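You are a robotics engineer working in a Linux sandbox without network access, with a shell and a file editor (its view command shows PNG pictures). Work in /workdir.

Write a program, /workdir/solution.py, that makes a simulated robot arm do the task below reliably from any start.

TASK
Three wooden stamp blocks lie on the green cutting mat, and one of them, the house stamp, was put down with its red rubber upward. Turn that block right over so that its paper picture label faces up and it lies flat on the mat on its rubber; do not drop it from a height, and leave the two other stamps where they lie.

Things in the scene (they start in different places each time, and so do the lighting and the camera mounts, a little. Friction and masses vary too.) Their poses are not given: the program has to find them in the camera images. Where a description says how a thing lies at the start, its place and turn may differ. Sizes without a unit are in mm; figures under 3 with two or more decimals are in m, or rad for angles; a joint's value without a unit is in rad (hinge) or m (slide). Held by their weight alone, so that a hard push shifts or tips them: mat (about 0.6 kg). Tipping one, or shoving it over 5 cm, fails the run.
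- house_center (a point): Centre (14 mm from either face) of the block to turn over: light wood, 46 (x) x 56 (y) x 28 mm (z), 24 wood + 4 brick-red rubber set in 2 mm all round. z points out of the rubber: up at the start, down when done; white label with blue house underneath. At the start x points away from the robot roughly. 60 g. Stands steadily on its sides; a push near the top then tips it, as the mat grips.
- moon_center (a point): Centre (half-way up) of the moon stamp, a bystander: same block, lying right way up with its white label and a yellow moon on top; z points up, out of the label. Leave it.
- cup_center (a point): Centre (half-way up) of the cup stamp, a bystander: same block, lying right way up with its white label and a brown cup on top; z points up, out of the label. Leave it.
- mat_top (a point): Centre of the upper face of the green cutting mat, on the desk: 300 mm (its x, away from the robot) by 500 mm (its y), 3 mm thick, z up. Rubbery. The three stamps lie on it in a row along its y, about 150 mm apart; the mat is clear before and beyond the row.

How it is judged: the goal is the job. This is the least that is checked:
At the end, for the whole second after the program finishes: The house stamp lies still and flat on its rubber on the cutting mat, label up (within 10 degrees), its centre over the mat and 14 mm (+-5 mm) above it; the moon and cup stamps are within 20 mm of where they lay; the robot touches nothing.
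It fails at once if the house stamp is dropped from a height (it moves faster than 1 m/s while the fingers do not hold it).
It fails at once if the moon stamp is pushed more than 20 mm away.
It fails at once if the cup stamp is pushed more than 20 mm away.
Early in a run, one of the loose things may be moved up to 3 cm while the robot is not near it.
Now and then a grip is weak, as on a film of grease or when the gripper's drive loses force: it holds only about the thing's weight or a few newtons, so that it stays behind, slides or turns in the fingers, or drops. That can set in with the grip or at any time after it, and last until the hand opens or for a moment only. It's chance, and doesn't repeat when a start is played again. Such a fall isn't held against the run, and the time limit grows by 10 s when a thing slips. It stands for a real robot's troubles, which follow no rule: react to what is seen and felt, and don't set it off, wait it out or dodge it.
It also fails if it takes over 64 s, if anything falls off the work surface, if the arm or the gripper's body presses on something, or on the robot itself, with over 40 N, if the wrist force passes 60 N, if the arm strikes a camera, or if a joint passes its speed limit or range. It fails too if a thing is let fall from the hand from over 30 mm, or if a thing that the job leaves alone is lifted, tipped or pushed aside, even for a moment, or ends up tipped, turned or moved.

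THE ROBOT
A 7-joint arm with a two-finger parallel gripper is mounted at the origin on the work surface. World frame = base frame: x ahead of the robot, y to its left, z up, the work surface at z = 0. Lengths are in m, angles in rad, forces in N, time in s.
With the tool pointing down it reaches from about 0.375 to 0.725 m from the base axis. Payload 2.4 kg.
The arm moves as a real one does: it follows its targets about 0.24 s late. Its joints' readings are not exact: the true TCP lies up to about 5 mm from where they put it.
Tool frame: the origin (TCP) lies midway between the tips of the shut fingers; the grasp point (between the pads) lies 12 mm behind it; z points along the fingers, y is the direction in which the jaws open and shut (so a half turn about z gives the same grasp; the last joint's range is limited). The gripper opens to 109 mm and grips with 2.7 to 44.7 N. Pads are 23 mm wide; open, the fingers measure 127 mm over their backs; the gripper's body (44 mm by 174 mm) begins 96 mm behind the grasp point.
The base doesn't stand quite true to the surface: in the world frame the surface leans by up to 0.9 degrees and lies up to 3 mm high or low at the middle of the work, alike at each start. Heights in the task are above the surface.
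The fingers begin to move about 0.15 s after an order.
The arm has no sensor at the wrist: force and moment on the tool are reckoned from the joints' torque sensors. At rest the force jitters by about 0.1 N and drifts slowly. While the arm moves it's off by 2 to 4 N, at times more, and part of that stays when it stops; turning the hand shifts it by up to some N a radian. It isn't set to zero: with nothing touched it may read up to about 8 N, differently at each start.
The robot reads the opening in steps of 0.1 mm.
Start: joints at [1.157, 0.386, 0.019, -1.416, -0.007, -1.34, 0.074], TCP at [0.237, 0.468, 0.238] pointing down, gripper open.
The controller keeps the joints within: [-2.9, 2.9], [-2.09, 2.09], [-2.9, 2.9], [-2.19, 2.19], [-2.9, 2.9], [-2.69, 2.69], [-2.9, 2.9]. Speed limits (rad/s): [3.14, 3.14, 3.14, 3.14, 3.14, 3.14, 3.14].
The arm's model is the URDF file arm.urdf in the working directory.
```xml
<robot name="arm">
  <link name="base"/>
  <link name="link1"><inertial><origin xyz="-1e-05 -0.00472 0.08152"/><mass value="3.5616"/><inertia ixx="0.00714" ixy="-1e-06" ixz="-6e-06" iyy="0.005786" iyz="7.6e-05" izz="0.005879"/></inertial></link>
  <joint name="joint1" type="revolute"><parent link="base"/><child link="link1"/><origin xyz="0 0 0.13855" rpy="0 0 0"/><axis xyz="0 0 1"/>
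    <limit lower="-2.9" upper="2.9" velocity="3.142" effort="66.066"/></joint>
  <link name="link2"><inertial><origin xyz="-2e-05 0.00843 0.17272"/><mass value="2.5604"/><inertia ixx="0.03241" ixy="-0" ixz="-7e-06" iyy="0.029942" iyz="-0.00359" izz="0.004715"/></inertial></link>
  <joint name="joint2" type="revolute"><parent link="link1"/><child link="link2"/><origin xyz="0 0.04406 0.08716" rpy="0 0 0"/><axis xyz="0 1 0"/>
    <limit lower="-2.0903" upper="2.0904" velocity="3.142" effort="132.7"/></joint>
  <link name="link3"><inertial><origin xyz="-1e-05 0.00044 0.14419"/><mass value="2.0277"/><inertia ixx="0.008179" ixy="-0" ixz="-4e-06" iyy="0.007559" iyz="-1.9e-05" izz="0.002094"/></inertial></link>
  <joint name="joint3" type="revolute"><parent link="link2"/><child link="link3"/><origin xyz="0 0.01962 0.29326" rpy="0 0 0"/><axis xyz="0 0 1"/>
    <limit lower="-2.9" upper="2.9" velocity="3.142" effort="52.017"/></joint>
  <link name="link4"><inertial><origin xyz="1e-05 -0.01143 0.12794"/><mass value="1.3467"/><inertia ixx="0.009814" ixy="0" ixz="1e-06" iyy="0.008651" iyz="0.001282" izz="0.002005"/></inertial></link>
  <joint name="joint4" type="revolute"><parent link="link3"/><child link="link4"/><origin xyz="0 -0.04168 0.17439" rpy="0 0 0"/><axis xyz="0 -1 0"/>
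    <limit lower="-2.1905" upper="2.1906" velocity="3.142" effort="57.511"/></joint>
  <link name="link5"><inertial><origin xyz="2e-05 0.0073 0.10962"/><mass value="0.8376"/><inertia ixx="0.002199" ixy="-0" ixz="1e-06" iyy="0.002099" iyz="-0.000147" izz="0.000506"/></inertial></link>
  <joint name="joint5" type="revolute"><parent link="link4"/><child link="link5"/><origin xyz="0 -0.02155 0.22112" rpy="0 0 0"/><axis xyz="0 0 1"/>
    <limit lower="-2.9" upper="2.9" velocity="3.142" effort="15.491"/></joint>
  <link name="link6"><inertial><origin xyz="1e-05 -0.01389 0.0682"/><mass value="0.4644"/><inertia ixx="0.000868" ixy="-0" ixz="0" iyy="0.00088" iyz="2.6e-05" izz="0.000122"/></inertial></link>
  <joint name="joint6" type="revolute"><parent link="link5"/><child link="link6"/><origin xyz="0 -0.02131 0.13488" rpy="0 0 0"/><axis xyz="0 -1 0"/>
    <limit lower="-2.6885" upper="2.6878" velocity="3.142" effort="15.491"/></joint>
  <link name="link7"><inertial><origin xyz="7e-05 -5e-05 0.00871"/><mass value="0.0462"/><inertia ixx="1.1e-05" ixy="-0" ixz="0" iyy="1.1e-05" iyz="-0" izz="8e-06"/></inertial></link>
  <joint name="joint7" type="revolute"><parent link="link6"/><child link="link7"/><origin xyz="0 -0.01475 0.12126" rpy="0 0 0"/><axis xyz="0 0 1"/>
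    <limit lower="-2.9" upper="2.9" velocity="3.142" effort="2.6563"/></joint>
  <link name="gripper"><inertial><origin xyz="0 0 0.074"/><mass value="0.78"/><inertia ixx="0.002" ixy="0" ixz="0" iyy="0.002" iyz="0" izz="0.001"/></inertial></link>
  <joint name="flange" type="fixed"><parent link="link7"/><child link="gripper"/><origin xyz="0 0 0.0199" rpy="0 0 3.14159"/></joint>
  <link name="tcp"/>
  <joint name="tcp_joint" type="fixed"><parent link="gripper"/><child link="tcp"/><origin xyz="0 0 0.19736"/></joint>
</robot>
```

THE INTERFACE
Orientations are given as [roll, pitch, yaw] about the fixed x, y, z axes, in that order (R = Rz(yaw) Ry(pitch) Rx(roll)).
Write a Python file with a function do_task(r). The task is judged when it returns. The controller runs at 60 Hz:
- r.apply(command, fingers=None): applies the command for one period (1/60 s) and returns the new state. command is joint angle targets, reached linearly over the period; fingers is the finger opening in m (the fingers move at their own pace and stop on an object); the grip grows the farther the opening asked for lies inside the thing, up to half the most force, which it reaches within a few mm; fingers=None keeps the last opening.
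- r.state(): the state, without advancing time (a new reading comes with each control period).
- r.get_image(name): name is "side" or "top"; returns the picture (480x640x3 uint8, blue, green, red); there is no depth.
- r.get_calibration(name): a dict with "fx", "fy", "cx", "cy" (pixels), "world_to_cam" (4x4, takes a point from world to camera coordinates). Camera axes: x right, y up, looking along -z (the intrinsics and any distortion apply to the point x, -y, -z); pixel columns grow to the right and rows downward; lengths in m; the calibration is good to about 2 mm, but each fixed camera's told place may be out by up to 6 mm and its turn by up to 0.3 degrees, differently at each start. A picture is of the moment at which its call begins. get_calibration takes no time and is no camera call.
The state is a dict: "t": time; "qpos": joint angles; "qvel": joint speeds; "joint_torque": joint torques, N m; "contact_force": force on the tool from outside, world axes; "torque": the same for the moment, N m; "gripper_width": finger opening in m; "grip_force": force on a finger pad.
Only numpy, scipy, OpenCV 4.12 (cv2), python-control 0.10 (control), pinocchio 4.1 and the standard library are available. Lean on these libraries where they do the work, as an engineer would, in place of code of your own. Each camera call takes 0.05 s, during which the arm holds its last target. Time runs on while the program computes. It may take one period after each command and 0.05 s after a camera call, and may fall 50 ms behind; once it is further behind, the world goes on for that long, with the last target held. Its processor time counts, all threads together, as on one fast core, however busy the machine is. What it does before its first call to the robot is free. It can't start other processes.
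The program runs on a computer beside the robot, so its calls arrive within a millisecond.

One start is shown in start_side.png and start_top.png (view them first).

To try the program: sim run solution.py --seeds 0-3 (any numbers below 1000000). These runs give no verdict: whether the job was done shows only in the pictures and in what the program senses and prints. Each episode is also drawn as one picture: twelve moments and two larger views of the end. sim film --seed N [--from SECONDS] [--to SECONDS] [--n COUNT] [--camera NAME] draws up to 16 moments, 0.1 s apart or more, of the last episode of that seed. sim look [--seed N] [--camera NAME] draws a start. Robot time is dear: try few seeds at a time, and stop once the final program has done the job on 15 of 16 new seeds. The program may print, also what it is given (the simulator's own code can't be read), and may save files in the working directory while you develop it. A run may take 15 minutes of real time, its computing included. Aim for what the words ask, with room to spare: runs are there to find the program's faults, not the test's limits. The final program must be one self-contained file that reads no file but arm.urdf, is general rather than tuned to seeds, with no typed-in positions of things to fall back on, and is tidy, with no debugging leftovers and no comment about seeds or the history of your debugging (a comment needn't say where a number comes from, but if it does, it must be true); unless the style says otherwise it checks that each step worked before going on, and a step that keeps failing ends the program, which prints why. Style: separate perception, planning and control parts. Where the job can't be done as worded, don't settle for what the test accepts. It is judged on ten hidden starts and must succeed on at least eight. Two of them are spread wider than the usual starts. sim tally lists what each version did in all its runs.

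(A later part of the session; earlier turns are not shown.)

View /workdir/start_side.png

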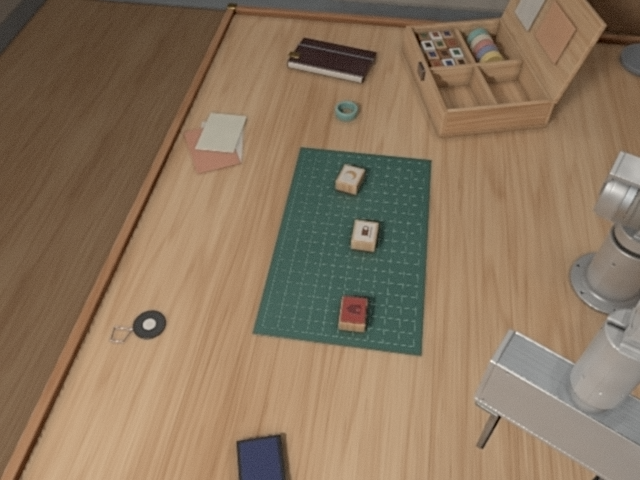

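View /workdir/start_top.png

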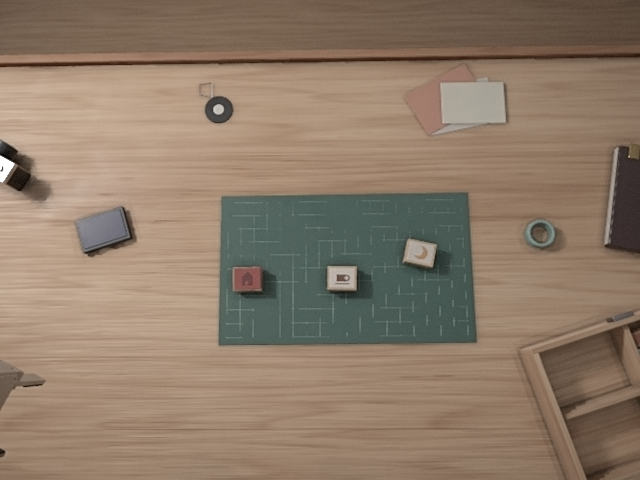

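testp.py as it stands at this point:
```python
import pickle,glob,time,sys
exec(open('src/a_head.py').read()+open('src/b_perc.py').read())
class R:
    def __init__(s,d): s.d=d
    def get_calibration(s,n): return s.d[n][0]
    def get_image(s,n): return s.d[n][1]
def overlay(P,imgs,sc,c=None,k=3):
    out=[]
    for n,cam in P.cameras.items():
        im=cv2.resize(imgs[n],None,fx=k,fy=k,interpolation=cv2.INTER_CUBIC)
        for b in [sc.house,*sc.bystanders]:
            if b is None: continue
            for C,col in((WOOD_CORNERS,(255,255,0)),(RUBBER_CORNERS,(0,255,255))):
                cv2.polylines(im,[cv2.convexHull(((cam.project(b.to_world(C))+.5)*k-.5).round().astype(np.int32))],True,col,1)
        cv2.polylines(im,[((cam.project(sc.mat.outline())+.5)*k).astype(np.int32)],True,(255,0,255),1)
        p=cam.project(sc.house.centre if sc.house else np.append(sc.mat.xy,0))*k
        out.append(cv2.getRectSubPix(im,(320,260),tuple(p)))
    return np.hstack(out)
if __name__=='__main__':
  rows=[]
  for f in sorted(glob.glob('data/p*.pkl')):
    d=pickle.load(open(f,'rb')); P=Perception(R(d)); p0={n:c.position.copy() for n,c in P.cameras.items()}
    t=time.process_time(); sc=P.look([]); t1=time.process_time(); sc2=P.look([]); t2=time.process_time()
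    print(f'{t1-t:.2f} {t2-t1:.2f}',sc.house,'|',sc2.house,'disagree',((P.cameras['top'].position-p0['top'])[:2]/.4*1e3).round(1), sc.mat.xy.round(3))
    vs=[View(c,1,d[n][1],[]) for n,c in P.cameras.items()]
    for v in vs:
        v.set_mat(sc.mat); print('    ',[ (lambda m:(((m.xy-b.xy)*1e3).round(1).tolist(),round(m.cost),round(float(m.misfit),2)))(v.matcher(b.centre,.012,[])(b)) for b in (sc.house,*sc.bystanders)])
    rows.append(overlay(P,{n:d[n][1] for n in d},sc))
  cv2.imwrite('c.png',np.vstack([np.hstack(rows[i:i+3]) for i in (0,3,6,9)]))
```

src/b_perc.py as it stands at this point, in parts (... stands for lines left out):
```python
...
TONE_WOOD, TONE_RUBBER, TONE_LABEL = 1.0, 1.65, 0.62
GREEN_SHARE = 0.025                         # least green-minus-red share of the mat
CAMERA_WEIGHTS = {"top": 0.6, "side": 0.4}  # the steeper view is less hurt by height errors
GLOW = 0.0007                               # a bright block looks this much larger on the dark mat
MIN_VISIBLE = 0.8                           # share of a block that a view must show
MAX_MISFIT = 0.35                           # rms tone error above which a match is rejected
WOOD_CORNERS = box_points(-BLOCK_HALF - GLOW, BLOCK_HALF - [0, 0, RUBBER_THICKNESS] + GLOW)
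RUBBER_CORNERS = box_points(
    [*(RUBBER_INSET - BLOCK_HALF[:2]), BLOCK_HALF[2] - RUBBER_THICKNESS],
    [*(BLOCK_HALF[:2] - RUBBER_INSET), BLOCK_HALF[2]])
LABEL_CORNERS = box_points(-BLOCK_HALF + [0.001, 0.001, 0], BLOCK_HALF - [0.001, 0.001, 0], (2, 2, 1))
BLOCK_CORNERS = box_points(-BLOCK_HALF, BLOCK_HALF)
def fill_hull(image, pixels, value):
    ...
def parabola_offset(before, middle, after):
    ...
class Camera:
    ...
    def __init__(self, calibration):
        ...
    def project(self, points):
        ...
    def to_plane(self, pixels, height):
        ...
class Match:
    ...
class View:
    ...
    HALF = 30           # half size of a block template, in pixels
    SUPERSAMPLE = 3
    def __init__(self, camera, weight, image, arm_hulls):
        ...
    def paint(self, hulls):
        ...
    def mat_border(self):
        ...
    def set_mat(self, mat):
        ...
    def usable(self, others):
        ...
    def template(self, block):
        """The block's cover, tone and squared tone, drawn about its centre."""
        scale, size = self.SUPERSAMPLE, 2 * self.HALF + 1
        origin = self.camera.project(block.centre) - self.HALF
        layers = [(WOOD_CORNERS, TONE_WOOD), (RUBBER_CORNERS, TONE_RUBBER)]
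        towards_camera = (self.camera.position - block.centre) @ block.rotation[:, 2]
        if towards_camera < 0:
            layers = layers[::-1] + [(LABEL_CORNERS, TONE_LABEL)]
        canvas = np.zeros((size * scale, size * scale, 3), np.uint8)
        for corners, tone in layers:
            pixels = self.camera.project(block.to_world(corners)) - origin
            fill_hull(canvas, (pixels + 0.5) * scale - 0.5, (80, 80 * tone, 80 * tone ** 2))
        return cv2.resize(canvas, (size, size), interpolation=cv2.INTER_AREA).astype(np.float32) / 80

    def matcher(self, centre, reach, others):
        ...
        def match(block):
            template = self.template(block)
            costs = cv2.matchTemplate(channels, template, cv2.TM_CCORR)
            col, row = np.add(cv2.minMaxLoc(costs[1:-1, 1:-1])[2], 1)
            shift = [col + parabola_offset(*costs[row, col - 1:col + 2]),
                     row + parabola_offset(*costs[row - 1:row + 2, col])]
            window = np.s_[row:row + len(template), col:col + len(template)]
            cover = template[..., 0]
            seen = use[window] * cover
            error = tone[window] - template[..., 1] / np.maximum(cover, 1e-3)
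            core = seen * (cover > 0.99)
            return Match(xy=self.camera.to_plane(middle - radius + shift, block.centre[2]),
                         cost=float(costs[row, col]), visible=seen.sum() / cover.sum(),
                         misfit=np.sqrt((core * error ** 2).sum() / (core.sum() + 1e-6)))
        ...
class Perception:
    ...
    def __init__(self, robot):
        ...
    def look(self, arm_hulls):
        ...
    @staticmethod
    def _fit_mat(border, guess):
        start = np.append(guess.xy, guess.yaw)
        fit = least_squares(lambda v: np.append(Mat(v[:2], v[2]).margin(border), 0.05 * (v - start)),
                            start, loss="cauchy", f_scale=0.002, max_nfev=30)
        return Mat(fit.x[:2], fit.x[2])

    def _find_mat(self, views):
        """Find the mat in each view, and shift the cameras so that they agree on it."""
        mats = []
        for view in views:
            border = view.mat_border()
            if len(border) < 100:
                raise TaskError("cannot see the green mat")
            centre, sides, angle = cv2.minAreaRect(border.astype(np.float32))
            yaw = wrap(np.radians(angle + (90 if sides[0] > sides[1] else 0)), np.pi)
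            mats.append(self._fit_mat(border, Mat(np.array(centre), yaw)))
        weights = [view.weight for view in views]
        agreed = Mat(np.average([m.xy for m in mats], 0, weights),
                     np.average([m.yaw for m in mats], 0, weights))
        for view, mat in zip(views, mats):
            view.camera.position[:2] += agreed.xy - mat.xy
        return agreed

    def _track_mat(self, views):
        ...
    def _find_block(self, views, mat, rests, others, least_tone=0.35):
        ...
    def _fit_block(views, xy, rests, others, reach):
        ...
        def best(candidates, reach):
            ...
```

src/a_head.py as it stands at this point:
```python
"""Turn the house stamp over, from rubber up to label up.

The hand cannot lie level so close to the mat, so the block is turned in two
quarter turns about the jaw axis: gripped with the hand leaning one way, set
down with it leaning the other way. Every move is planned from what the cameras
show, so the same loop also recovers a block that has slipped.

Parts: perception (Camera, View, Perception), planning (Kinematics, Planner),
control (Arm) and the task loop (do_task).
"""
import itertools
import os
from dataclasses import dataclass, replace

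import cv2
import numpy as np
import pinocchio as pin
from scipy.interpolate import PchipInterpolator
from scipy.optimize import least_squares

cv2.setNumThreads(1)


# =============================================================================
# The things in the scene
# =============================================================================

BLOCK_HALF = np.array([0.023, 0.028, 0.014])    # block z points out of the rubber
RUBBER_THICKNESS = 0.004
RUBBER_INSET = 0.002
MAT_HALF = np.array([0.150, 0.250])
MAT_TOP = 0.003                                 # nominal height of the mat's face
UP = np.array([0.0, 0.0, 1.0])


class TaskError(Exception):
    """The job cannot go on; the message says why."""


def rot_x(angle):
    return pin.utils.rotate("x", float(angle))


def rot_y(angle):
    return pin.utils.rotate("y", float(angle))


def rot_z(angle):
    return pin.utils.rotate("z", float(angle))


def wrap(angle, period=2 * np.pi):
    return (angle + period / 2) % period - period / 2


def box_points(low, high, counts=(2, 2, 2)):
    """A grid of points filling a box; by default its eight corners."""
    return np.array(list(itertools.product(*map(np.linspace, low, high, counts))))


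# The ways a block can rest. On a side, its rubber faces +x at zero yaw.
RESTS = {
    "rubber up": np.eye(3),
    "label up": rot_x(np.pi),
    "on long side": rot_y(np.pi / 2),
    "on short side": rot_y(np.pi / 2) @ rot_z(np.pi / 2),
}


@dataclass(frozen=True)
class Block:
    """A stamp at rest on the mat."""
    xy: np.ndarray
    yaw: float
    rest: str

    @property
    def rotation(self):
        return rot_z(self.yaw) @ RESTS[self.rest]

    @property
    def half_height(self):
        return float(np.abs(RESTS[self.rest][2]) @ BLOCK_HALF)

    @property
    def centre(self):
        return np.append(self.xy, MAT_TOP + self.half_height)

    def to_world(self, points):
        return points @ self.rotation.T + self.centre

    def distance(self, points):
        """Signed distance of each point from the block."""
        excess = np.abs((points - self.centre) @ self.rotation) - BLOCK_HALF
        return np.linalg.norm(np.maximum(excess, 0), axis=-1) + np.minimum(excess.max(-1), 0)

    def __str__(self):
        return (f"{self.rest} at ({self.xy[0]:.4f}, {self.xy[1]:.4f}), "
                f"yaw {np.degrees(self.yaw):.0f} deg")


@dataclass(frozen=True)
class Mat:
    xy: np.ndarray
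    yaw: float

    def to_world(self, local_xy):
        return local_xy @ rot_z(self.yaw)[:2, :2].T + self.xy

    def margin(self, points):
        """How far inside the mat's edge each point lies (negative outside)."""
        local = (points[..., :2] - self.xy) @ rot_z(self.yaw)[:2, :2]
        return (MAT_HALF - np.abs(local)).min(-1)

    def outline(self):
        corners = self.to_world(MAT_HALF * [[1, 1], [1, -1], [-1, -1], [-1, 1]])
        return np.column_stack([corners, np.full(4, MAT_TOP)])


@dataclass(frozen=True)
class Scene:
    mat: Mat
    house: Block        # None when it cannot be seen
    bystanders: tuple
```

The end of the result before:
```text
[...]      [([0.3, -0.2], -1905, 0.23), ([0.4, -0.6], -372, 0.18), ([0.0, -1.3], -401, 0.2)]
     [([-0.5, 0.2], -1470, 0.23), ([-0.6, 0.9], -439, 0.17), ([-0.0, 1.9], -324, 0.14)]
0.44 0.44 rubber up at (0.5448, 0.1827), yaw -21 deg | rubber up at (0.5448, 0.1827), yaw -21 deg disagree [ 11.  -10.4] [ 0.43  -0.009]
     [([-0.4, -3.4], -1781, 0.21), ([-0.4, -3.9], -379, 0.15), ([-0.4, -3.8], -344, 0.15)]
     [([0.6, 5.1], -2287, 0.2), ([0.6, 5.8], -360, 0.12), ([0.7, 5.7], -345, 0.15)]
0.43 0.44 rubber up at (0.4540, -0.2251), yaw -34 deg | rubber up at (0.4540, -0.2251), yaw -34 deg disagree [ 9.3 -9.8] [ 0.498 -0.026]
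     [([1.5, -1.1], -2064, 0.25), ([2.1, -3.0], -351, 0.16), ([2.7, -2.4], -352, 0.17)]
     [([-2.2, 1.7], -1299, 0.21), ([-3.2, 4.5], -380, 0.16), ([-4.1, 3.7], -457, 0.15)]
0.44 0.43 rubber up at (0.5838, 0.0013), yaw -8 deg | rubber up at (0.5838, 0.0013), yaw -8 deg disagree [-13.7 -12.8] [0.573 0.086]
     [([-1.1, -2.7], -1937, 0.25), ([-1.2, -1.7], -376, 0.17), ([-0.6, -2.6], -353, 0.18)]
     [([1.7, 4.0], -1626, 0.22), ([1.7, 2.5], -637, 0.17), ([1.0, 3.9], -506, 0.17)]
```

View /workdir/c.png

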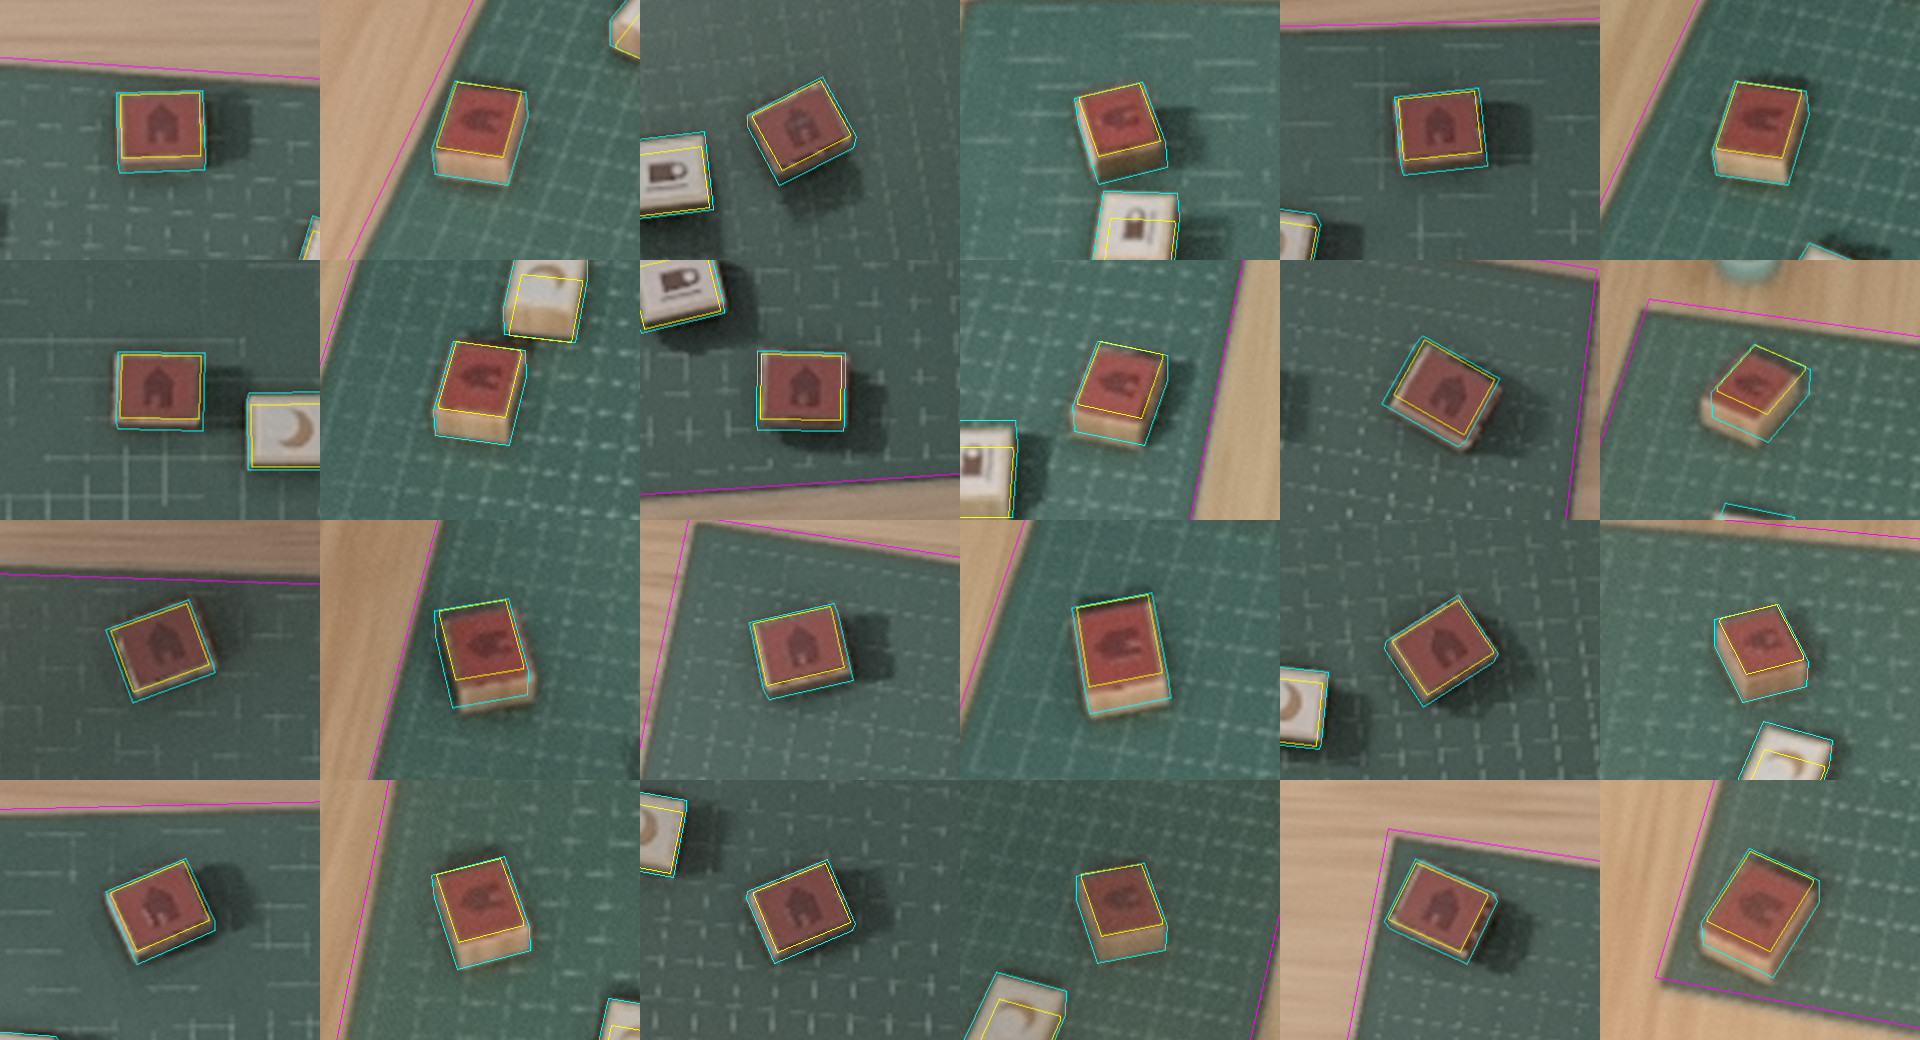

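```bash
cd /workdir; python3 - <<'E'
s=open('src/b_perc.py').read()
old=s[s.index("        start = np.append(guess.xy, guess.yaw)"):s.index("    def _find_mat")]
new='''        """Fit the mat's place, its yaw, and the inset at which its green seems to end."""
        start = np.array([*guess.xy, guess.yaw, 0.003])

        def residuals(v):
            return np.append(Mat(v[:2], v[2]).margin(border) - v[3], 0.1 * (v - start))
        fit = least_squares(residuals, start, loss="cauchy", f_scale=0.002, x_scale=0.01, max_nfev=30)
        return Mat(fit.x[:2], fit.x[2])

'''
s=s.replace(old,new)
s=s.replace('''        return cv2.resize(canvas, (size, size), interpolation=cv2.INTER_AREA).astype(np.float32) / 80
''','''        canvas = cv2.resize(canvas, (size, size), interpolation=cv2.INTER_AREA)
        return cv2.GaussianBlur(canvas.astype(np.float32) / 80, (3, 3), 0.7)
''').replace("cover > 0.99","cover > 0.97")
open('src/b_perc.py','w').write(s)
E
python3 testp.py
cat > src/c_plan.py <<'E'
# =============================================================================
# Planning
# =============================================================================

# A hand pose is (x, y, z, yaw, lean): the grasp point, the heading of the hand,
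# and its lean about the jaw axis, which always stays level. At zero yaw the
# jaws close along y; a positive lean puts the wrist on the +x side.
YAW, LEAN = 3, 4
TIP_LENGTH = 0.012          # grasp point to finger tips
PAD_HALF_WIDTH = 0.0115
FINGER_THICKNESS = 0.009
PALM_DISTANCE = 0.096       # grasp point to the gripper's body
BODY_POINTS = box_points([-0.022, -0.087, -0.185], [0.022, 0.087, -PALM_DISTANCE], (2, 7, 3))

GRIP_HEIGHT = 0.022         # least height of the grasp point over the face that is, or will be, down
CARRY_CLEARANCE = 0.014     # a carried block's lowest corner stays this far over the mat
HOVER_BACK, HOVER_UP = 0.075, 0.035
CLUTTER_HEIGHT = 0.10       # room left for whatever stands on the desk beside the mat
JOINT_LIMITS = np.array([2.9, 2.09, 2.9, 2.19, 2.9, 2.69, 2.9])


def hand_rotation(pose):
    return rot_z(pose[YAW]) @ rot_y(pose[LEAN] + np.pi)


def hand_to_world(pose, points):
    return points @ hand_rotation(pose).T + pose[:3]


def raised(pose, height):
    return pose + [0, 0, height, 0, 0]


def hover_pose(pose):
    """The pose drawn back from a block, where the cameras can see past the hand."""
    return np.append(pose[:3] - HOVER_BACK * hand_rotation(pose)[:, 2] + HOVER_UP * UP, pose[3:])


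def finger_points(opening):
    finger = box_points([-PAD_HALF_WIDTH, opening / 2, -PALM_DISTANCE],
                        [PAD_HALF_WIDTH, opening / 2 + FINGER_THICKNESS, TIP_LENGTH], (2, 2, 10))
    return finger, finger * [1, -1, 1]


def tip_depth(pose):
    """How far the fingers reach below the grasp point."""
    return TIP_LENGTH * np.cos(pose[LEAN]) + PAD_HALF_WIDTH * abs(np.sin(pose[LEAN]))


def line(start, end):
    """Hand poses along a straight move, close enough together to interpolate joints."""
    steps = np.max(np.abs(end - start) / [0.02, 0.02, 0.02, 0.12, 0.12])
    return np.linspace(start, end, max(3, int(steps) + 2))


class Kinematics:
    """The arm's geometry. Joint 3 is held at zero, which keeps the elbow up."""

    FREE_JOINTS = [0, 1, 3, 4, 5, 6]

    def __init__(self):
        beside_program = os.path.join(os.path.dirname(globals().get("__file__", "")), "arm.urdf")
        self.model = pin.buildModelFromUrdf("arm.urdf" if os.path.exists("arm.urdf") else beside_program)
        tcp = self.model.frames[self.model.getFrameId("tcp")]
        self.frame = self.model.addFrame(pin.Frame(
            "grasp", tcp.parentJoint, tcp.placement * pin.SE3(np.eye(3), -TIP_LENGTH * UP),
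            pin.FrameType.OP_FRAME))
        self.data = self.model.createData()

    def placement(self, q):
        pin.forwardKinematics(self.model, self.data, q)
        return pin.updateFramePlacement(self.model, self.data, self.frame)

    def hand_pose(self, q):
        """The hand pose at given joints, its yaw unwrapped to follow the last joint."""
        placement = self.placement(q)
        jaw, tool = placement.rotation[:, 1], placement.rotation[:, 2]
        rough_yaw = q[0] - q[6] + np.pi
        yaw = rough_yaw + wrap(np.arctan2(-jaw[0], jaw[1]) - rough_yaw)
        tool = rot_z(-yaw) @ tool
        return np.array([*placement.translation, yaw, np.arctan2(-tool[0], -tool[2])])

    def solve(self, pose, q=None):
        """Joints for a hand pose, or None if it is out of comfortable reach."""
        if q is None:
            wrist = hand_to_world(pose, np.array([0, 0, -0.33]))
            bearing = np.arctan2(wrist[1], wrist[0])
            q = [bearing, 0.6, 0, -1.4, 0, -1.2, bearing - pose[YAW] + np.pi]
        q = np.array(q, float)
        q[2] = 0
        target = pin.SE3(hand_rotation(pose), pose[:3])
        for _ in range(25):
            error = pin.log(self.placement(q).actInv(target)).vector
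            if error @ error < 1e-9:
                within = np.all(np.abs(q) < JOINT_LIMITS - 0.06)
                elbow_and_wrist_bent = q[3] < -0.35 and -2.3 < q[5] < -0.3
                return q if within and elbow_and_wrist_bent else None
            jacobian = pin.computeFrameJacobian(self.model, self.data, q, self.frame)[:, self.FREE_JOINTS]
            step = np.linalg.solve(jacobian.T @ jacobian + 1e-5 * np.eye(6), jacobian.T @ error)
            q[self.FREE_JOINTS] += step / max(1, np.abs(step).max() / 0.5)
        return None

    def follow(self, poses, q=None):
        """Joints along a path of hand poses, or None if a pose is out of reach."""
        path = []
        for pose in poses:
            q = self.solve(pose, q)
            if q is None:
                return None
            path.append(q)
        return np.array(path)

    def hulls(self, q, opening):
        """Point sets whose convex hulls cover the arm, for masking it in pictures."""
        hand = self.placement(q)
        cube = box_points([-1] * 3, [1] * 3)
        ball = np.vstack([cube * 0.65, np.eye(3), -np.eye(3)])
        joints = [self.data.oMi[i].translation.copy() for i in (1, 2, 4, 6)]
        joints.append(hand.act(np.array([0, 0, -0.2])))
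        hulls = [np.vstack([a + radius * ball, b + radius * ball])
                 for a, b, radius in zip(joints, joints[1:], (0.11, 0.11, 0.09, 0.06))]
        for part in (BODY_POINTS, *finger_points(opening)):
            corners = box_points(part.min(0) - 0.007, part.max(0) + 0.007)
            hulls.append(corners @ hand.rotation.T + hand.translation)
        return hulls


@dataclass(frozen=True)
class Grip:
    """A way to take hold of the block, and the turn to give it about the jaw axis."""
    pose: np.ndarray
    turn: float
    width: float
    opening: float
    cost: float


@dataclass(frozen=True)
class Move:
    grip: Grip
    carry: np.ndarray       # hand poses from just over the pick to just over the place
    place: np.ndarray       # hand pose at which the block should meet the mat
    result: Block


class Planner:
    """Chooses the next pick, turn and place that brings the block nearer to label up."""

    LEAST_CLEARANCE = 0.007     # between the hand or the carried block and a bystander
    GOOD_CLEARANCE = 0.035
    BLOCK_POINTS = box_points(-BLOCK_HALF, BLOCK_HALF, (4, 5, 3))

    def __init__(self, kinematics):
        self.kinematics = kinematics

    @staticmethod
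    def is_done(scene):
        block = scene.house
        return block.rest == "label up" and scene.mat.margin(block.to_world(BLOCK_CORNERS)).min() > 0

    def plan(self, scene, hand):
        """The best feasible move, given where the hand is now."""
        for grip in sorted(self._grips(scene, hand), key=lambda g: g.cost):
            for place in itertools.islice(self._places(scene, grip), 25):
                move = self._checked_move(scene, grip, place)
                if move:
                    return move
        raise TaskError("no way to move the house stamp that keeps clear of the others")

    def transit(self, scene, start, end, opening):
        """Hand poses from one hover to another, arched as needed to clear everything."""
        points = np.vstack([BODY_POINTS, *finger_points(opening)])
        straight = line(start, end)
        arch = np.sin(np.linspace(0, np.pi, len(straight)))
        for height in (0.0, 0.03, 0.06, 0.1):
            path = straight + np.outer(height * arch, [0, 0, 1, 0, 0])
            swept = np.vstack([hand_to_world(pose, points) for pose in path])
            nearest = min(b.distance(swept).min() for b in (scene.house, *scene.bystanders))
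            if nearest > 0.018 and self._over_clutter(scene, swept) == 0:
                break
        return path

    @staticmethod
    def _clearance(scene, points):
        return min(b.distance(points).min() for b in scene.bystanders)

    @staticmethod
    def _over_clutter(scene, points):
        """How far low-lying points reach beyond the mat and a strip around it."""
        return max(0.0, -0.04 - scene.mat.margin(points[points[:, 2] < CLUTTER_HEIGHT]).min(initial=0))

    def _pose_cost(self, scene, pose, opening):
        """Cost of the open hand going in to a pose and out again; None if it cannot."""
        hover = hover_pose(pose)
        points = np.vstack([BODY_POINTS, *finger_points(opening)])
        swept = np.vstack([hand_to_world(pose + share * (hover - pose), points)
                           for share in (0, 0.15, 0.3, 0.6)])
        clearance = self._clearance(scene, swept)
        if clearance < self.LEAST_CLEARANCE:
            return None
        joints = self.kinematics.follow([pose, raised(pose, 0.04), hover])
        if joints is None:
            return None
        strain = max(0, joints[:, 3].max() + 0.8) + max(0, joints[:, 5].max() + 0.6)
        return (100 * max(0, self.GOOD_CLEARANCE - clearance) + 2 * strain
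                + 40 * self._over_clutter(scene, swept))

    def _grips(self, scene, hand):
        block = scene.house
        rubber = block.rotation[:, 2]
        for axis, sign in itertools.product(range(3), (1, -1)):
            jaw = sign * block.rotation[:, axis]
            if abs(jaw[2]) > 0.5 or axis == 2:
                continue
            yaw = np.arctan2(-jaw[0], jaw[1])
            bearing = np.arctan2(block.xy[1], block.xy[0])
            yaw = bearing + np.pi + wrap(yaw - bearing - np.pi)
            ahead = rot_z(yaw)[:, 0]
            width = 2 * BLOCK_HALF[axis]
            # A positive turn brings the face towards `ahead` down. A move without a
            # turn is the last resort: it takes the block to where it can be turned.
            options = [(0.0, lean, 10.0) for lean in (0.0, 0.5, -0.5)]
            for way in (1, -1):
                if block.rest == "rubber up" or way * ahead @ rubber > 0.5:
                    options += [(way * np.pi / 2, -way * np.radians(lean), abs(lean - 45) / 10)
                                for lean in (45, 33, 57)]
            for (turn, lean, cost), (gap, gap_cost) in itertools.product(options, [(0.019, 0), (0.011, 1.2)]):
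                half_depth = np.abs(ahead @ block.rotation) @ BLOCK_HALF
                point = (block.centre + UP * max(0, GRIP_HEIGHT - block.half_height)
                         - np.sign(turn) * ahead * max(0, GRIP_HEIGHT - half_depth))
                pose = np.array([*point, yaw, lean])
                pose_cost = self._pose_cost(scene, pose, width + 2 * gap)
                if pose_cost is not None:
                    travel = 0.3 * abs(yaw - hand[YAW]) + 0.1 * abs(lean - hand[LEAN])
                    yield Grip(pose, turn, width, width + 2 * gap, cost + gap_cost + pose_cost + travel)

    def _places(self, scene, grip):
        """Hand poses (at the pick's height) for setting the block down, best first.

        Good places are near by, open, well inside the mat and in easy reach. The
        jaws end up facing the robot's base, so that the hand leans sideways.
        """
        axes = [np.arange(-half + 0.05, half - 0.049, 0.02) for half in MAT_HALF]
        spots = scene.mat.to_world(np.stack(np.meshgrid(*axes), -1).reshape(-1, 2))
        room = np.min([np.linalg.norm(spots - b.xy, axis=1) for b in scene.bystanders], 0)
        reach = np.linalg.norm(spots, axis=1)
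        costs = (np.linalg.norm(spots - grip.pose[:2], axis=1)
                 + 4 * np.maximum(0, 0.125 - room)
                 + 3 * np.maximum(0, 0.085 - scene.mat.margin(spots))
                 + 2 * np.maximum(0, np.abs((spots - scene.mat.xy) @ rot_z(scene.mat.yaw)[:2, 1]) - 0.14)
                 + 3 * np.maximum(0, np.abs(reach - 0.55) - 0.1))
        for spot in spots[np.argsort(costs)]:
            facing = np.arctan2(spot[1], spot[0]) + np.pi / 2
            nearest = grip.pose[YAW] + wrap(facing - grip.pose[YAW], np.pi)
            lean = grip.pose[LEAN] + grip.turn
            yield np.array([*spot, grip.pose[2], nearest, lean])

    def _checked_move(self, scene, grip, place):
        """The move that carries the block low to a place, if all of it is safe."""
        block = scene.house
        held = (block.to_world(self.BLOCK_POINTS) - grip.pose[:3]) @ hand_rotation(grip.pose)

        def resting(pose):
            return raised(pose, MAT_TOP - hand_to_world(pose, held)[:, 2].min())

        place = resting(place)
        if self._pose_cost(scene, place, grip.opening) is None:
            return None
        needed = min(0.015, self._clearance(scene, hand_to_world(grip.pose, held)) - 0.002)
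        points = np.vstack([BODY_POINTS, *finger_points(grip.width)])
        share = np.linspace(0, 1, len(line(grip.pose, place)) + 2)
        for delay in (1, 2):        # turn while travelling, or mostly afterwards
            carry = grip.pose + np.column_stack([share] * 3 + [share ** delay] * 2) * (place - grip.pose)
            carry = np.array([raised(resting(pose), CARRY_CLEARANCE) for pose in carry])
            block_gap, hand_gap = (self._clearance(scene, np.vstack([hand_to_world(p, part) for p in carry]))
                                   for part in (held, points))
            if (block_gap > needed and hand_gap > self.LEAST_CLEARANCE
                    and self.kinematics.follow(carry) is not None):
                return Move(grip, carry, place, self._placed_block(block, grip.pose, place))
        return None

    @staticmethod
    def _placed_block(block, pick, place):
        turn = hand_rotation(place) @ hand_rotation(pick).T
        rotation = turn @ block.rotation
        centre = place[:3] + turn @ (block.centre - pick[:3])
        if abs(rotation[2, 2]) > 0.5:
            rest, heading = "rubber up" if rotation[2, 2] > 0 else "label up", rotation[:, 0]
        else:
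            rest, heading = "on long side" if abs(rotation[2, 0]) > 0.5 else "on short side", rotation[:, 2]
        return Block(centre[:2], np.arctan2(heading[1], heading[0]), rest)


E
cat > testk.py <<'E'
import pickle,glob,time,sys
exec(''.join(open(f'src/{n}.py').read() for n in('a_head','b_perc','c_plan')))
np.set_printoptions(precision=3,suppress=True)
class R:
    def __init__(s,d): s.d=d
    def get_calibration(s,n): return s.d[n][0]
    def get_image(s,n): return s.d[n][1]
K=Kinematics(); q0=np.array([1.157, 0.386, 0.019, -1.416, -0.007, -1.34, 0.074]); h0=K.hand_pose(q0); print(h0,K.solve(h0))
PL=Planner(K)
for f in sorted(glob.glob('data/p*.pkl')):
    d=pickle.load(open(f,'rb')); sc=Perception(R(d)).look(K.hulls(q0,.109)); h=h0; print(sc.house)
    for i in range(4):
        if PL.is_done(sc): break
        t=time.process_time(); m=PL.plan(sc,h); tr=PL.transit(sc,h,hover_pose(m.grip.pose),m.grip.opening)
        print(f'   {time.process_time()-t:.2f}',m.grip.pose,round(m.grip.opening,3),round(m.grip.cost,2),m.place,m.result,K.follow(tr) is not None)
        sc=replace(sc,house=m.result); h=hover_pose(m.place)
E
python3 testk.py
```

```text
0.51 0.50 rubber up at (0.6825, 0.0023), yaw 0 deg | rubber up at (0.6825, 0.0023), yaw 0 deg disagree [-8.2  6.5] [0.579 0.031]
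     [([0.1, 0.0], -1903, 0.21), ([-0.3, -0.6], -378, 0.12), ([0.3, 1.2], -377, 0.14)]
     [([-0.2, -0.0], -1780, 0.19), ([0.4, 0.9], -454, 0.1), ([-0.5, -1.7], -611, 0.12)]
0.47 0.48 rubber up at (0.6716, -0.0553), yaw 25 deg | rubber up at (0.6716, -0.0553), yaw 25 deg disagree [ 6.5 -4.7] [0.642 0.046]
     [([0.3, 0.8], -1814, 0.26), ([0.4, 1.0], -365, 0.14), ([0.5, 1.8], -366, 0.14)]
     [([-0.5, -1.3], -1568, 0.23), ([-0.5, -1.5], -473, 0.13), ([-0.7, -2.8], -563, 0.14)]
0.49 0.49 rubber up at (0.6931, 0.0599), yaw 0 deg | rubber up at (0.6931, 0.0599), yaw 0 deg disagree [0.5 8.8] [0.62 0.03]
     [([0.3, 0.8], -1864, 0.21), ([0.3, 1.5], -373, 0.14), ([0.2, -0.7], -365, 0.15)]
     [([-0.5, -1.2], -1859, 0.2), ([-0.5, -2.2], -580, 0.12), ([-0.3, 1.0], -397, 0.11)]
0.48 0.46 rubber up at (0.6057, 0.0288), yaw -2 deg | rubber up at (0.6057, 0.0288), yaw -2 deg disagree [-0.4  4.6] [ 0.564 -0.053]
     [([0.0, 1.1], -1913, 0.24), ([0.4, 0.3], -383, 0.15), ([0.3, -0.2], -368, 0.14)]
     [([0.0, -1.7], -1937, 0.2), ([-0.6, -0.5], -363, 0.13), ([-0.4, 0.3], -478, 0.14)]
0.47 0.48 rubber up at (0.5544, -0.0086), yaw -9 deg | rubber up at (0.5544, -0.0086), yaw -9 deg disagree [1.9 7.8] [ 0.637 -0.088]
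     [([0.2, 1.4], -2092, 0.26), ([-0.4, 0.1], -511, 0.21), ([0.5, 0.8], -466, 0.2)]
     [([-0.4, -2.1], -1901, 0.23), ([0.6, -0.2], -426, 0.16), ([-0.7, -1.1], -549, 0.19)]
0.48 0.48 rubber up at (0.5508, -0.2194), yaw -25 deg | rubber up at (0.5508, -0.2194), yaw -25 deg disagree [0.5 0.4] [ 0.518 -0.062]
     [([-0.3, 0.1], -1894, 0.19), ([-0.1, 0.1], -310, 0.12), ([0.4, 0.7], -334, 0.12)]
     [([0.5, -0.2], -1374, 0.19), ([0.2, -0.1], -377, 0.1), ([-0.7, -1.0], -476, 0.11)]
0.48 0.48 rubber up at (0.5478, 0.0464), yaw 21 deg | rubber up at (0.5478, 0.0464), yaw 21 deg disagree [2.5 6.6] [ 0.449 -0.025]
     [([0.4, 0.9], -1940, 0.21), ([0.8, -0.3], -337, 0.13), ([0.4, 0.9], -350, 0.13)]
     [([-0.6, -1.3], -2002, 0.2), ([-1.2, 0.4], -378, 0.11), ([-0.6, -1.4], -580, 0.13)]
0.46 0.47 rubber up at (0.6206, 0.1840), yaw 20 deg | rubber up at (0.6206, 0.1840), yaw 20 deg disagree [0.6 8.2] [0.545 0.033]
     [([0.4, 1.4], -1871, 0.21), ([0.2, 0.8], -377, 0.13), ([0.4, 0.7], -367, 0.14)]
     [([-0.6, -2.1], -2386, 0.2), ([-0.3, -1.2], -492, 0.11), ([-0.6, -1.0], -399, 0.11)]
0.48 0.49 rubber up at (0.5739, -0.1280), yaw 30 deg | rubber up at (0.5739, -0.1280), yaw 30 deg disagree [-5.9 12.3] [ 0.582 -0.015]
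     [([0.1, -0.7], -1903, 0.2), ([-0.1, -0.2], -319, 0.12), ([0.8, 1.3], -343, 0.12)]
     [([-0.2, 1.0], -1427, 0.18), ([0.1, 0.3], -364, 0.11), ([-1.1, -1.9], -445, 0.1)]
0.48 0.47 rubber up at (0.6263, 0.0711), yaw 25 deg | rubber up at (0.6263, 0.0711), yaw 25 deg disagree [-2.7  0.2] [0.552 0.023]
     [([0.2, 0.9], -1932, 0.2), ([0.1, 0.2], -356, 0.14), ([0.2, 1.2], -360, 0.13)]
     [([-0.3, -1.3], -1935, 0.19), ([-0.2, -0.3], -351, 0.1), ([-0.3, -1.8], -477, 0.11)]
0.46 0.46 rubber up at (0.5611, -0.0570), yaw 24 deg | rubber up at (0.5611, -0.0570), yaw 24 deg disagree [-2.1 13.8] [ 0.598 -0.098]
     [([0.2, 1.3], -1883, 0.21), ([0.3, 0.9], -363, 0.14), ([-0.1, 0.1], -390, 0.16)]
     [([-0.2, -2.0], -1445, 0.17), ([-0.4, -1.4], -427, 0.12), ([0.2, -0.2], -316, 0.1)]
0.48 0.48 rubber up at (0.5448, 0.1828), yaw -21 deg | rubber up at (0.5448, 0.1828), yaw -21 deg disagree [11.1 -0.4] [ 0.425 -0.009]
     [([-0.4, 0.6], -1754, 0.18), ([-0.4, 0.2], -369, 0.12), ([-0.4, 0.3], -333, 0.13)]
     [([0.5, -0.9], -2271, 0.16), ([0.5, -0.3], -354, 0.08), ([0.6, -0.4], -338, 0.11)]
0.47 0.46 rubber up at (0.4540, -0.2250), yaw -34 deg | rubber up at (0.4540, -0.2250), yaw -34 deg disagree [ 4. -2.] [ 0.5   -0.028]
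     [([-0.6, 1.9], -2036, 0.23), ([-0.0, 0.2], -340, 0.13), ([0.5, 0.7], -340, 0.12)]
     [([1.0, -2.9], -1261, 0.16), ([0.0, -0.3], -373, 0.11), ([-0.8, -1.1], -449, 0.1)]
0.46 0.45 rubber up at (0.5838, 0.0014), yaw -9 deg | rubber up at (0.5838, 0.0014), yaw -9 deg disagree [-10.8  -3.5] [0.569 0.084]
     [([0.1, 1.1], -1913, 0.22), ([-0.0, 2.1], -367, 0.12), ([0.5, 1.2], -344, 0.14)]
     [([-0.1, -1.6], -1605, 0.16), ([0.0, -3.1], -624, 0.14), ([-0.8, -1.7], -497, 0.13)]
[ 0.237  0.468  0.25   4.244 -0.   ] [ 1.17   0.389  0.    -1.413  0.    -1.34   0.068]
rubber up at (0.6825, 0.0023), yaw 0 deg
   0.04 [ 0.683  0.002  0.025  4.712 -0.785] 0.084 0.22 [0.637 0.005 0.031 4.72  0.785] on short side at (0.6365, 0.0129), yaw -90 deg True
   0.01 [ 0.636  0.021  0.031  4.72  -0.785] 0.084 0.16 [0.638 0.025 0.025 4.751 0.785] label up at (0.6385, 0.0248), yaw 2 deg True
rubber up at (0.6716, -0.0553), yaw 25 deg
   0.04 [ 0.672 -0.055  0.025  5.157 -0.785] 0.084 0.66 [ 0.635 -0.096  0.031  4.563  0.785] on short side at (0.6357, -0.0878), yaw -99 deg True
   0.01 [ 0.637 -0.08   0.031  4.563 -0.785] 0.084 0.16 [ 0.635 -0.096  0.025  4.563  0.785] label up at (0.6345, -0.0957), yaw -9 deg True
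rubber up at (0.6931, 0.0599), yaw 0 deg
   0.04 [0.693 0.06  0.025 4.712 0.785] 0.084 0.22 [ 0.642  0.048  0.031  4.787 -0.785] on short side at (0.6426, 0.0403), yaw 94 deg True
   0.01 [0.643 0.032 0.031 4.787 0.785] 0.084 0.16 [ 0.64   0.028  0.025  4.757 -0.785] label up at (0.6403, 0.0283), yaw -177 deg True
rubber up at (0.6057, 0.0288), yaw -2 deg
   0.03 [ 0.606  0.029  0.025  4.686 -0.785] 0.084 0.21 [0.602 0.068 0.031 4.824 0.785] on short side at (0.6014, 0.0757), yaw -84 deg True
   0.01 [ 0.6    0.084  0.031  4.824 -0.785] 0.084 0.16 [0.602 0.088 0.025 4.857 0.785] label up at (0.6020, 0.0878), yaw 8 deg True
rubber up at (0.5544, -0.0086), yaw -9 deg
   0.04 [ 0.554 -0.009  0.025  4.555  0.785] 0.084 0.17 [ 0.579 -0.045  0.031  4.634 -0.785] on short side at (0.5781, -0.0533), yaw 86 deg True
   0.01 [ 0.577 -0.061  0.031  4.634  0.785] 0.084 0.16 [ 0.578 -0.065  0.025  4.6   -0.785] label up at (0.5778, -0.0653), yaw 174 deg True
rubber up at (0.5508, -0.2194), yaw -25 deg
   0.04 [ 0.551 -0.219  0.025  4.267 -0.785] 0.084 0.09 [ 0.546 -0.204  0.031  4.354  0.785] on short side at (0.5483, -0.1970), yaw -111 deg True
   0.01 [ 0.551 -0.189  0.031  4.354 -0.785] 0.084 0.16 [ 0.546 -0.204  0.025  4.354  0.785] label up at (0.5455, -0.2045), yaw -21 deg True
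rubber up at (0.5478, 0.0464), yaw 21 deg
   0.03 [ 0.548  0.046  0.025  5.079 -0.785] 0.084 0.33 [0.511 0.054 0.031 4.818 0.785] on short side at (0.5102, 0.0619), yaw -84 deg True
   0.01 [ 0.509  0.07   0.031  4.818 -0.785] 0.084 0.92 [0.511 0.054 0.025 4.818 0.785] label up at (0.5110, 0.0539), yaw 6 deg True
rubber up at (0.6206, 0.1840), yaw 20 deg
   0.03 [ 0.621  0.184  0.025  5.053 -0.785] 0.084 0.32 [0.612 0.17  0.031 4.983 0.785] on short side at (0.6101, 0.1778), yaw -74 deg True
   0.01 [ 0.608  0.185  0.031  4.983 -0.785] 0.084 0.16 [0.612 0.17  0.025 4.983 0.785] label up at (0.6123, 0.1701), yaw 16 deg True
rubber up at (0.5739, -0.1280), yaw 30 deg
   0.04 [ 0.574 -0.128  0.025  5.236 -0.785] 0.084 0.38 [ 0.589 -0.135  0.031  4.487  0.785] on short side at (0.5908, -0.1272), yaw -103 deg True
   0.01 [ 0.593 -0.119  0.031  4.487 -0.785] 0.084 0.54 [ 0.589 -0.135  0.025  4.487  0.785] label up at (0.5890, -0.1350), yaw -13 deg True
rubber up at (0.6263, 0.0711), yaw 25 deg
   0.04 [ 0.626  0.071  0.025  5.157 -0.785] 0.084 0.35 [0.609 0.066 0.031 4.821 0.785] on short side at (0.6085, 0.0742), yaw -84 deg True
   0.01 [ 0.608  0.082  0.031  4.821 -0.785] 0.084 0.16 [0.608 0.086 0.025 4.853 0.785] label up at (0.6083, 0.0862), yaw 8 deg True
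rubber up at (0.5611, -0.0570), yaw 24 deg
   0.04 [ 0.561 -0.057  0.025  5.131  0.785] 0.084 0.39 [ 0.56  -0.076  0.031  4.578 -0.785] on short side at (0.5589, -0.0836), yaw 82 deg True
   0.01 [ 0.558 -0.091  0.031  4.578  0.785] 0.084 0.16 [ 0.558 -0.096  0.025  4.543 -0.785] label up at (0.5585, -0.0956), yaw 170 deg True
rubber up at (0.5448, 0.1828), yaw -21 deg
   0.04 [0.545 0.183 0.025 4.346 0.785] 0.084 0.11 [ 0.498  0.125  0.031  4.959 -0.785] on short side at (0.4996, 0.1175), yaw 104 deg True
   0.01 [0.502 0.11  0.031 4.959 0.785] 0.084 0.16 [ 0.498  0.125  0.025  4.959 -0.785] label up at (0.4977, 0.1253), yaw -166 deg True
rubber up at (0.4540, -0.2250), yaw -34 deg
   0.03 [ 0.454 -0.225  0.025  4.11  -0.785] 0.084 0.12 [ 0.451 -0.165  0.031  4.362  0.785] on short side at (0.4536, -0.1573), yaw -110 deg True
   0.01 [ 0.456 -0.15   0.031  4.362 -0.785] 0.084 0.16 [ 0.452 -0.145  0.025  4.402  0.785] label up at (0.4522, -0.1448), yaw -18 deg True
rubber up at (0.5838, 0.0014), yaw -9 deg
   0.03 [0.584 0.001 0.025 4.555 0.785] 0.084 0.17 [ 0.583 -0.037  0.031  4.65  -0.785] on short side at (0.5827, -0.0446), yaw 86 deg True
   0.01 [ 0.582 -0.053  0.031  4.65   0.785] 0.084 0.16 [ 0.582 -0.057  0.025  4.615 -0.785] label up at (0.5822, -0.0566), yaw 174 deg True
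```

```bash
cd /workdir; cat > src/d_ctrl.py <<'E'
# =============================================================================
# Control
# =============================================================================

PERIOD = 1 / 60


class Arm:
    """Smooth and guarded motions of the hand, and the gripper."""

    FREE_SPEED = np.array([0.25, 0.25, 0.25, 1.3, 1.0])     # mean rates of the hand pose
    CARE_SPEED = np.array([0.08, 0.08, 0.08, 0.9, 0.75])
    JOINT_SPEED = 1.1
    TOUCH_SPEED = 0.010
    TOUCH_FORCE = 4.0
    BUMP_FORCE = 18.0

    def __init__(self, robot, kinematics):
        self.robot, self.kinematics = robot, kinematics
        self.state = robot.state()
        self.target = np.array(self.state["qpos"], float)
        self.opening = self.state["gripper_width"]

    @property
    def time(self):
        return self.state["t"]

    @property
    def pose(self):
        """The hand pose that is commanded."""
        return self.kinematics.hand_pose(self.target)

    @property
    def measured_pose(self):
        return self.kinematics.hand_pose(np.asarray(self.state["qpos"]))

    @property
    def force(self):
        return np.asarray(self.state["contact_force"])

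    def hulls(self):
        return self.kinematics.hulls(np.asarray(self.state["qpos"]), self.state["gripper_width"])

    def step(self, q=None):
        if q is not None:
            self.target = q
        self.state = self.robot.apply(self.target, fingers=self.opening)

    def wait(self, seconds):
        for _ in range(round(seconds / PERIOD)):
            self.step()

    def settle(self):
        for _ in range(40):
            self.step()
            if np.abs(self.state["qvel"]).max() < 0.02:
                break

    def move(self, poses, speed, stop=None):
        """Follow hand poses with a minimum-jerk profile; False if `stop` cut it short."""
        poses = np.vstack([line(a, b)[1:] for a, b in zip([self.pose, *poses], poses)])
        joints = self.kinematics.follow(poses, self.target)
        if joints is None:
            raise TaskError("the path is out of the arm's reach")
        poses, joints = np.vstack([self.pose, poses]), np.vstack([self.target, joints])
        times = np.maximum(np.linalg.norm(np.diff(poses, axis=0) / speed, axis=1),
                           np.abs(np.diff(joints, axis=0)).max(1) / self.JOINT_SPEED)
        knots = np.append(0, np.cumsum(times + 1e-6))
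        path = PchipInterpolator(knots / knots[-1], joints)
        phase = np.linspace(0, 1, int((knots[-1] + 0.2) / PERIOD))
        for q in path(phase ** 3 * (10 - 15 * phase + 6 * phase ** 2)):
            self.step(q)
            if stop and stop():
                return False
        return True

    def lower_to_contact(self, lowest, stop=None):
        """Lower the hand until it meets resistance; the height there, or None."""
        pose, history = self.pose, []
        while pose[2] > lowest and not (stop and stop()):
            pose = raised(pose, -self.TOUCH_SPEED * PERIOD)
            self.step(self.kinematics.solve(pose, self.target))
            history.append(self.force[2])
            if len(history) > 30 and np.mean(history[-2:]) - np.median(history[-30:-12]) > self.TOUCH_FORCE:
                return self.measured_pose[2]
        return None

    def set_fingers(self, opening):
        self.opening = opening
        self.wait(0.25)
        for _ in range(90):
            before = self.state["gripper_width"]
            self.wait(0.05)
            if abs(self.state["gripper_width"] - before) < 0.00025:
                break


E
cat > src/e_task.py <<'E'
def do_task(r):
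    K = Kinematics(); arm = Arm(r, K); P = Perception(r); PL = Planner(K)
    scene = P.look(arm.hulls()); print(arm.time, scene.house)
    for i in range(2):
        move = PL.plan(scene, arm.pose); arm.opening = move.grip.opening
        arm.move(PL.transit(scene, arm.pose, hover_pose(move.grip.pose), arm.opening), arm.FREE_SPEED); arm.settle()
        scene = P.look(arm.hulls()); print('hover', arm.time, scene.house, arm.measured_pose-arm.pose)
        move = PL.plan(scene, arm.pose); g = move.grip
        arm.move([raised(g.pose, 0.008)], arm.CARE_SPEED); arm.settle()
        if i == 0:
            z = arm.lower_to_contact(g.pose[2]-0.016); print('touch', arm.time, z, z-tip_depth(g.pose), arm.pose[2])
            dz = z-tip_depth(g.pose)-MAT_TOP
        arm.move([raised(g.pose, dz)], arm.CARE_SPEED); arm.settle()
        r.get_image('top'); r.get_image('side')
        arm.set_fingers(g.width-0.01); print('grip', arm.time, arm.state['gripper_width'], arm.state['grip_force'])
        arm.move([raised(p, dz) for p in move.carry], arm.CARE_SPEED); arm.settle()
        z = arm.lower_to_contact(move.place[2]+dz-0.012); print('place', arm.time, z, move.place[2]+dz)
        p = arm.pose; p[2] = z; arm.move([p], arm.CARE_SPEED)
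        arm.set_fingers(g.opening)
        arm.move([hover_pose(arm.pose)], arm.CARE_SPEED); arm.settle()
        scene = P.look(arm.hulls()); print('after', arm.time, scene.house, '| expected', move.result)
E
cat > src/z_log.py <<'E'


_task = do_task
def do_task(r):
    import pickle, time
    class W:
        def __init__(s): s.log=[]; s.im=[]
        def __getattr__(s,n): return getattr(r,n)
        def apply(s,q,fingers=None):
            st=r.apply(q,fingers=fingers); s.log.append((np.array(q),fingers,st)); return st
        def get_image(s,n):
            st=r.state(); im=r.get_image(n); s.im.append((n,st,im)); return im
    w=W(); name=f"data/r{time.time():.3f}.pkl"; print(name)
    try: _task(w)
    finally: pickle.dump(dict(log=w.log,im=w.im,cal={n:r.get_calibration(n) for n in('top','side')}),open(name,'wb'))
E
cat > build.sh <<'E'
cat src/[a-e]_*.py > solution.py; cat solution.py src/z_log.py > dev.py
E
sh build.sh; sim run dev.py --seeds 0; ls pics; python3 -c "import matplotlib"
```

```text
seed 0: ran (31.38 s, 2.23 s of it while the program computed)
  peaks (forces smoothed over 0.04 s; joint_speed as a share of its limit): {'wrist_N': 8.62, 'joint_speed': 0.52}
  printed:
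    data/r1799223790.478.pkl
    0.0 rubber up at (0.6826, 0.0023), yaw 0 deg
    hover 3.675 rubber up at (0.6827, 0.0024), yaw 0 deg [-0.00088255  0.00132331  0.00039957 -0.00013914  0.00187708]
    touch 7.775 0.016568872704244314 -4.813665363955291e-05 0.013166627751788146
    grip 8.7583 0.045936000000000005 22.304825484752655
    place 13.9917 0.021706370754445897 0.027951863346360458
    after 16.5083 on short side at (0.6393, 0.0082), yaw -92 deg | expected on short side at (0.6361, 0.0119), yaw -90 deg
    hover 19.2833 on short side at (0.6394, 0.0093), yaw -87 deg [-2.57415062e-04  2.52868299e-04  2.38021890e-05 -7.37279409e-04
      4.53274975e-03]
    grip 22.55 0.046200000000000005 22.156542137699944
    place 26.95 0.023582046331326767 0.021951863346360446
    after 29.5167 label up at (0.6408, 0.0215), yaw 3 deg | expected label up at (0.6382, 0.0238), yaw 2 deg
seed 0 drawn, picture: /workdir/pics/film_15_0.png
1 run
film_15_0.png
look_1.png
look_2.png
```

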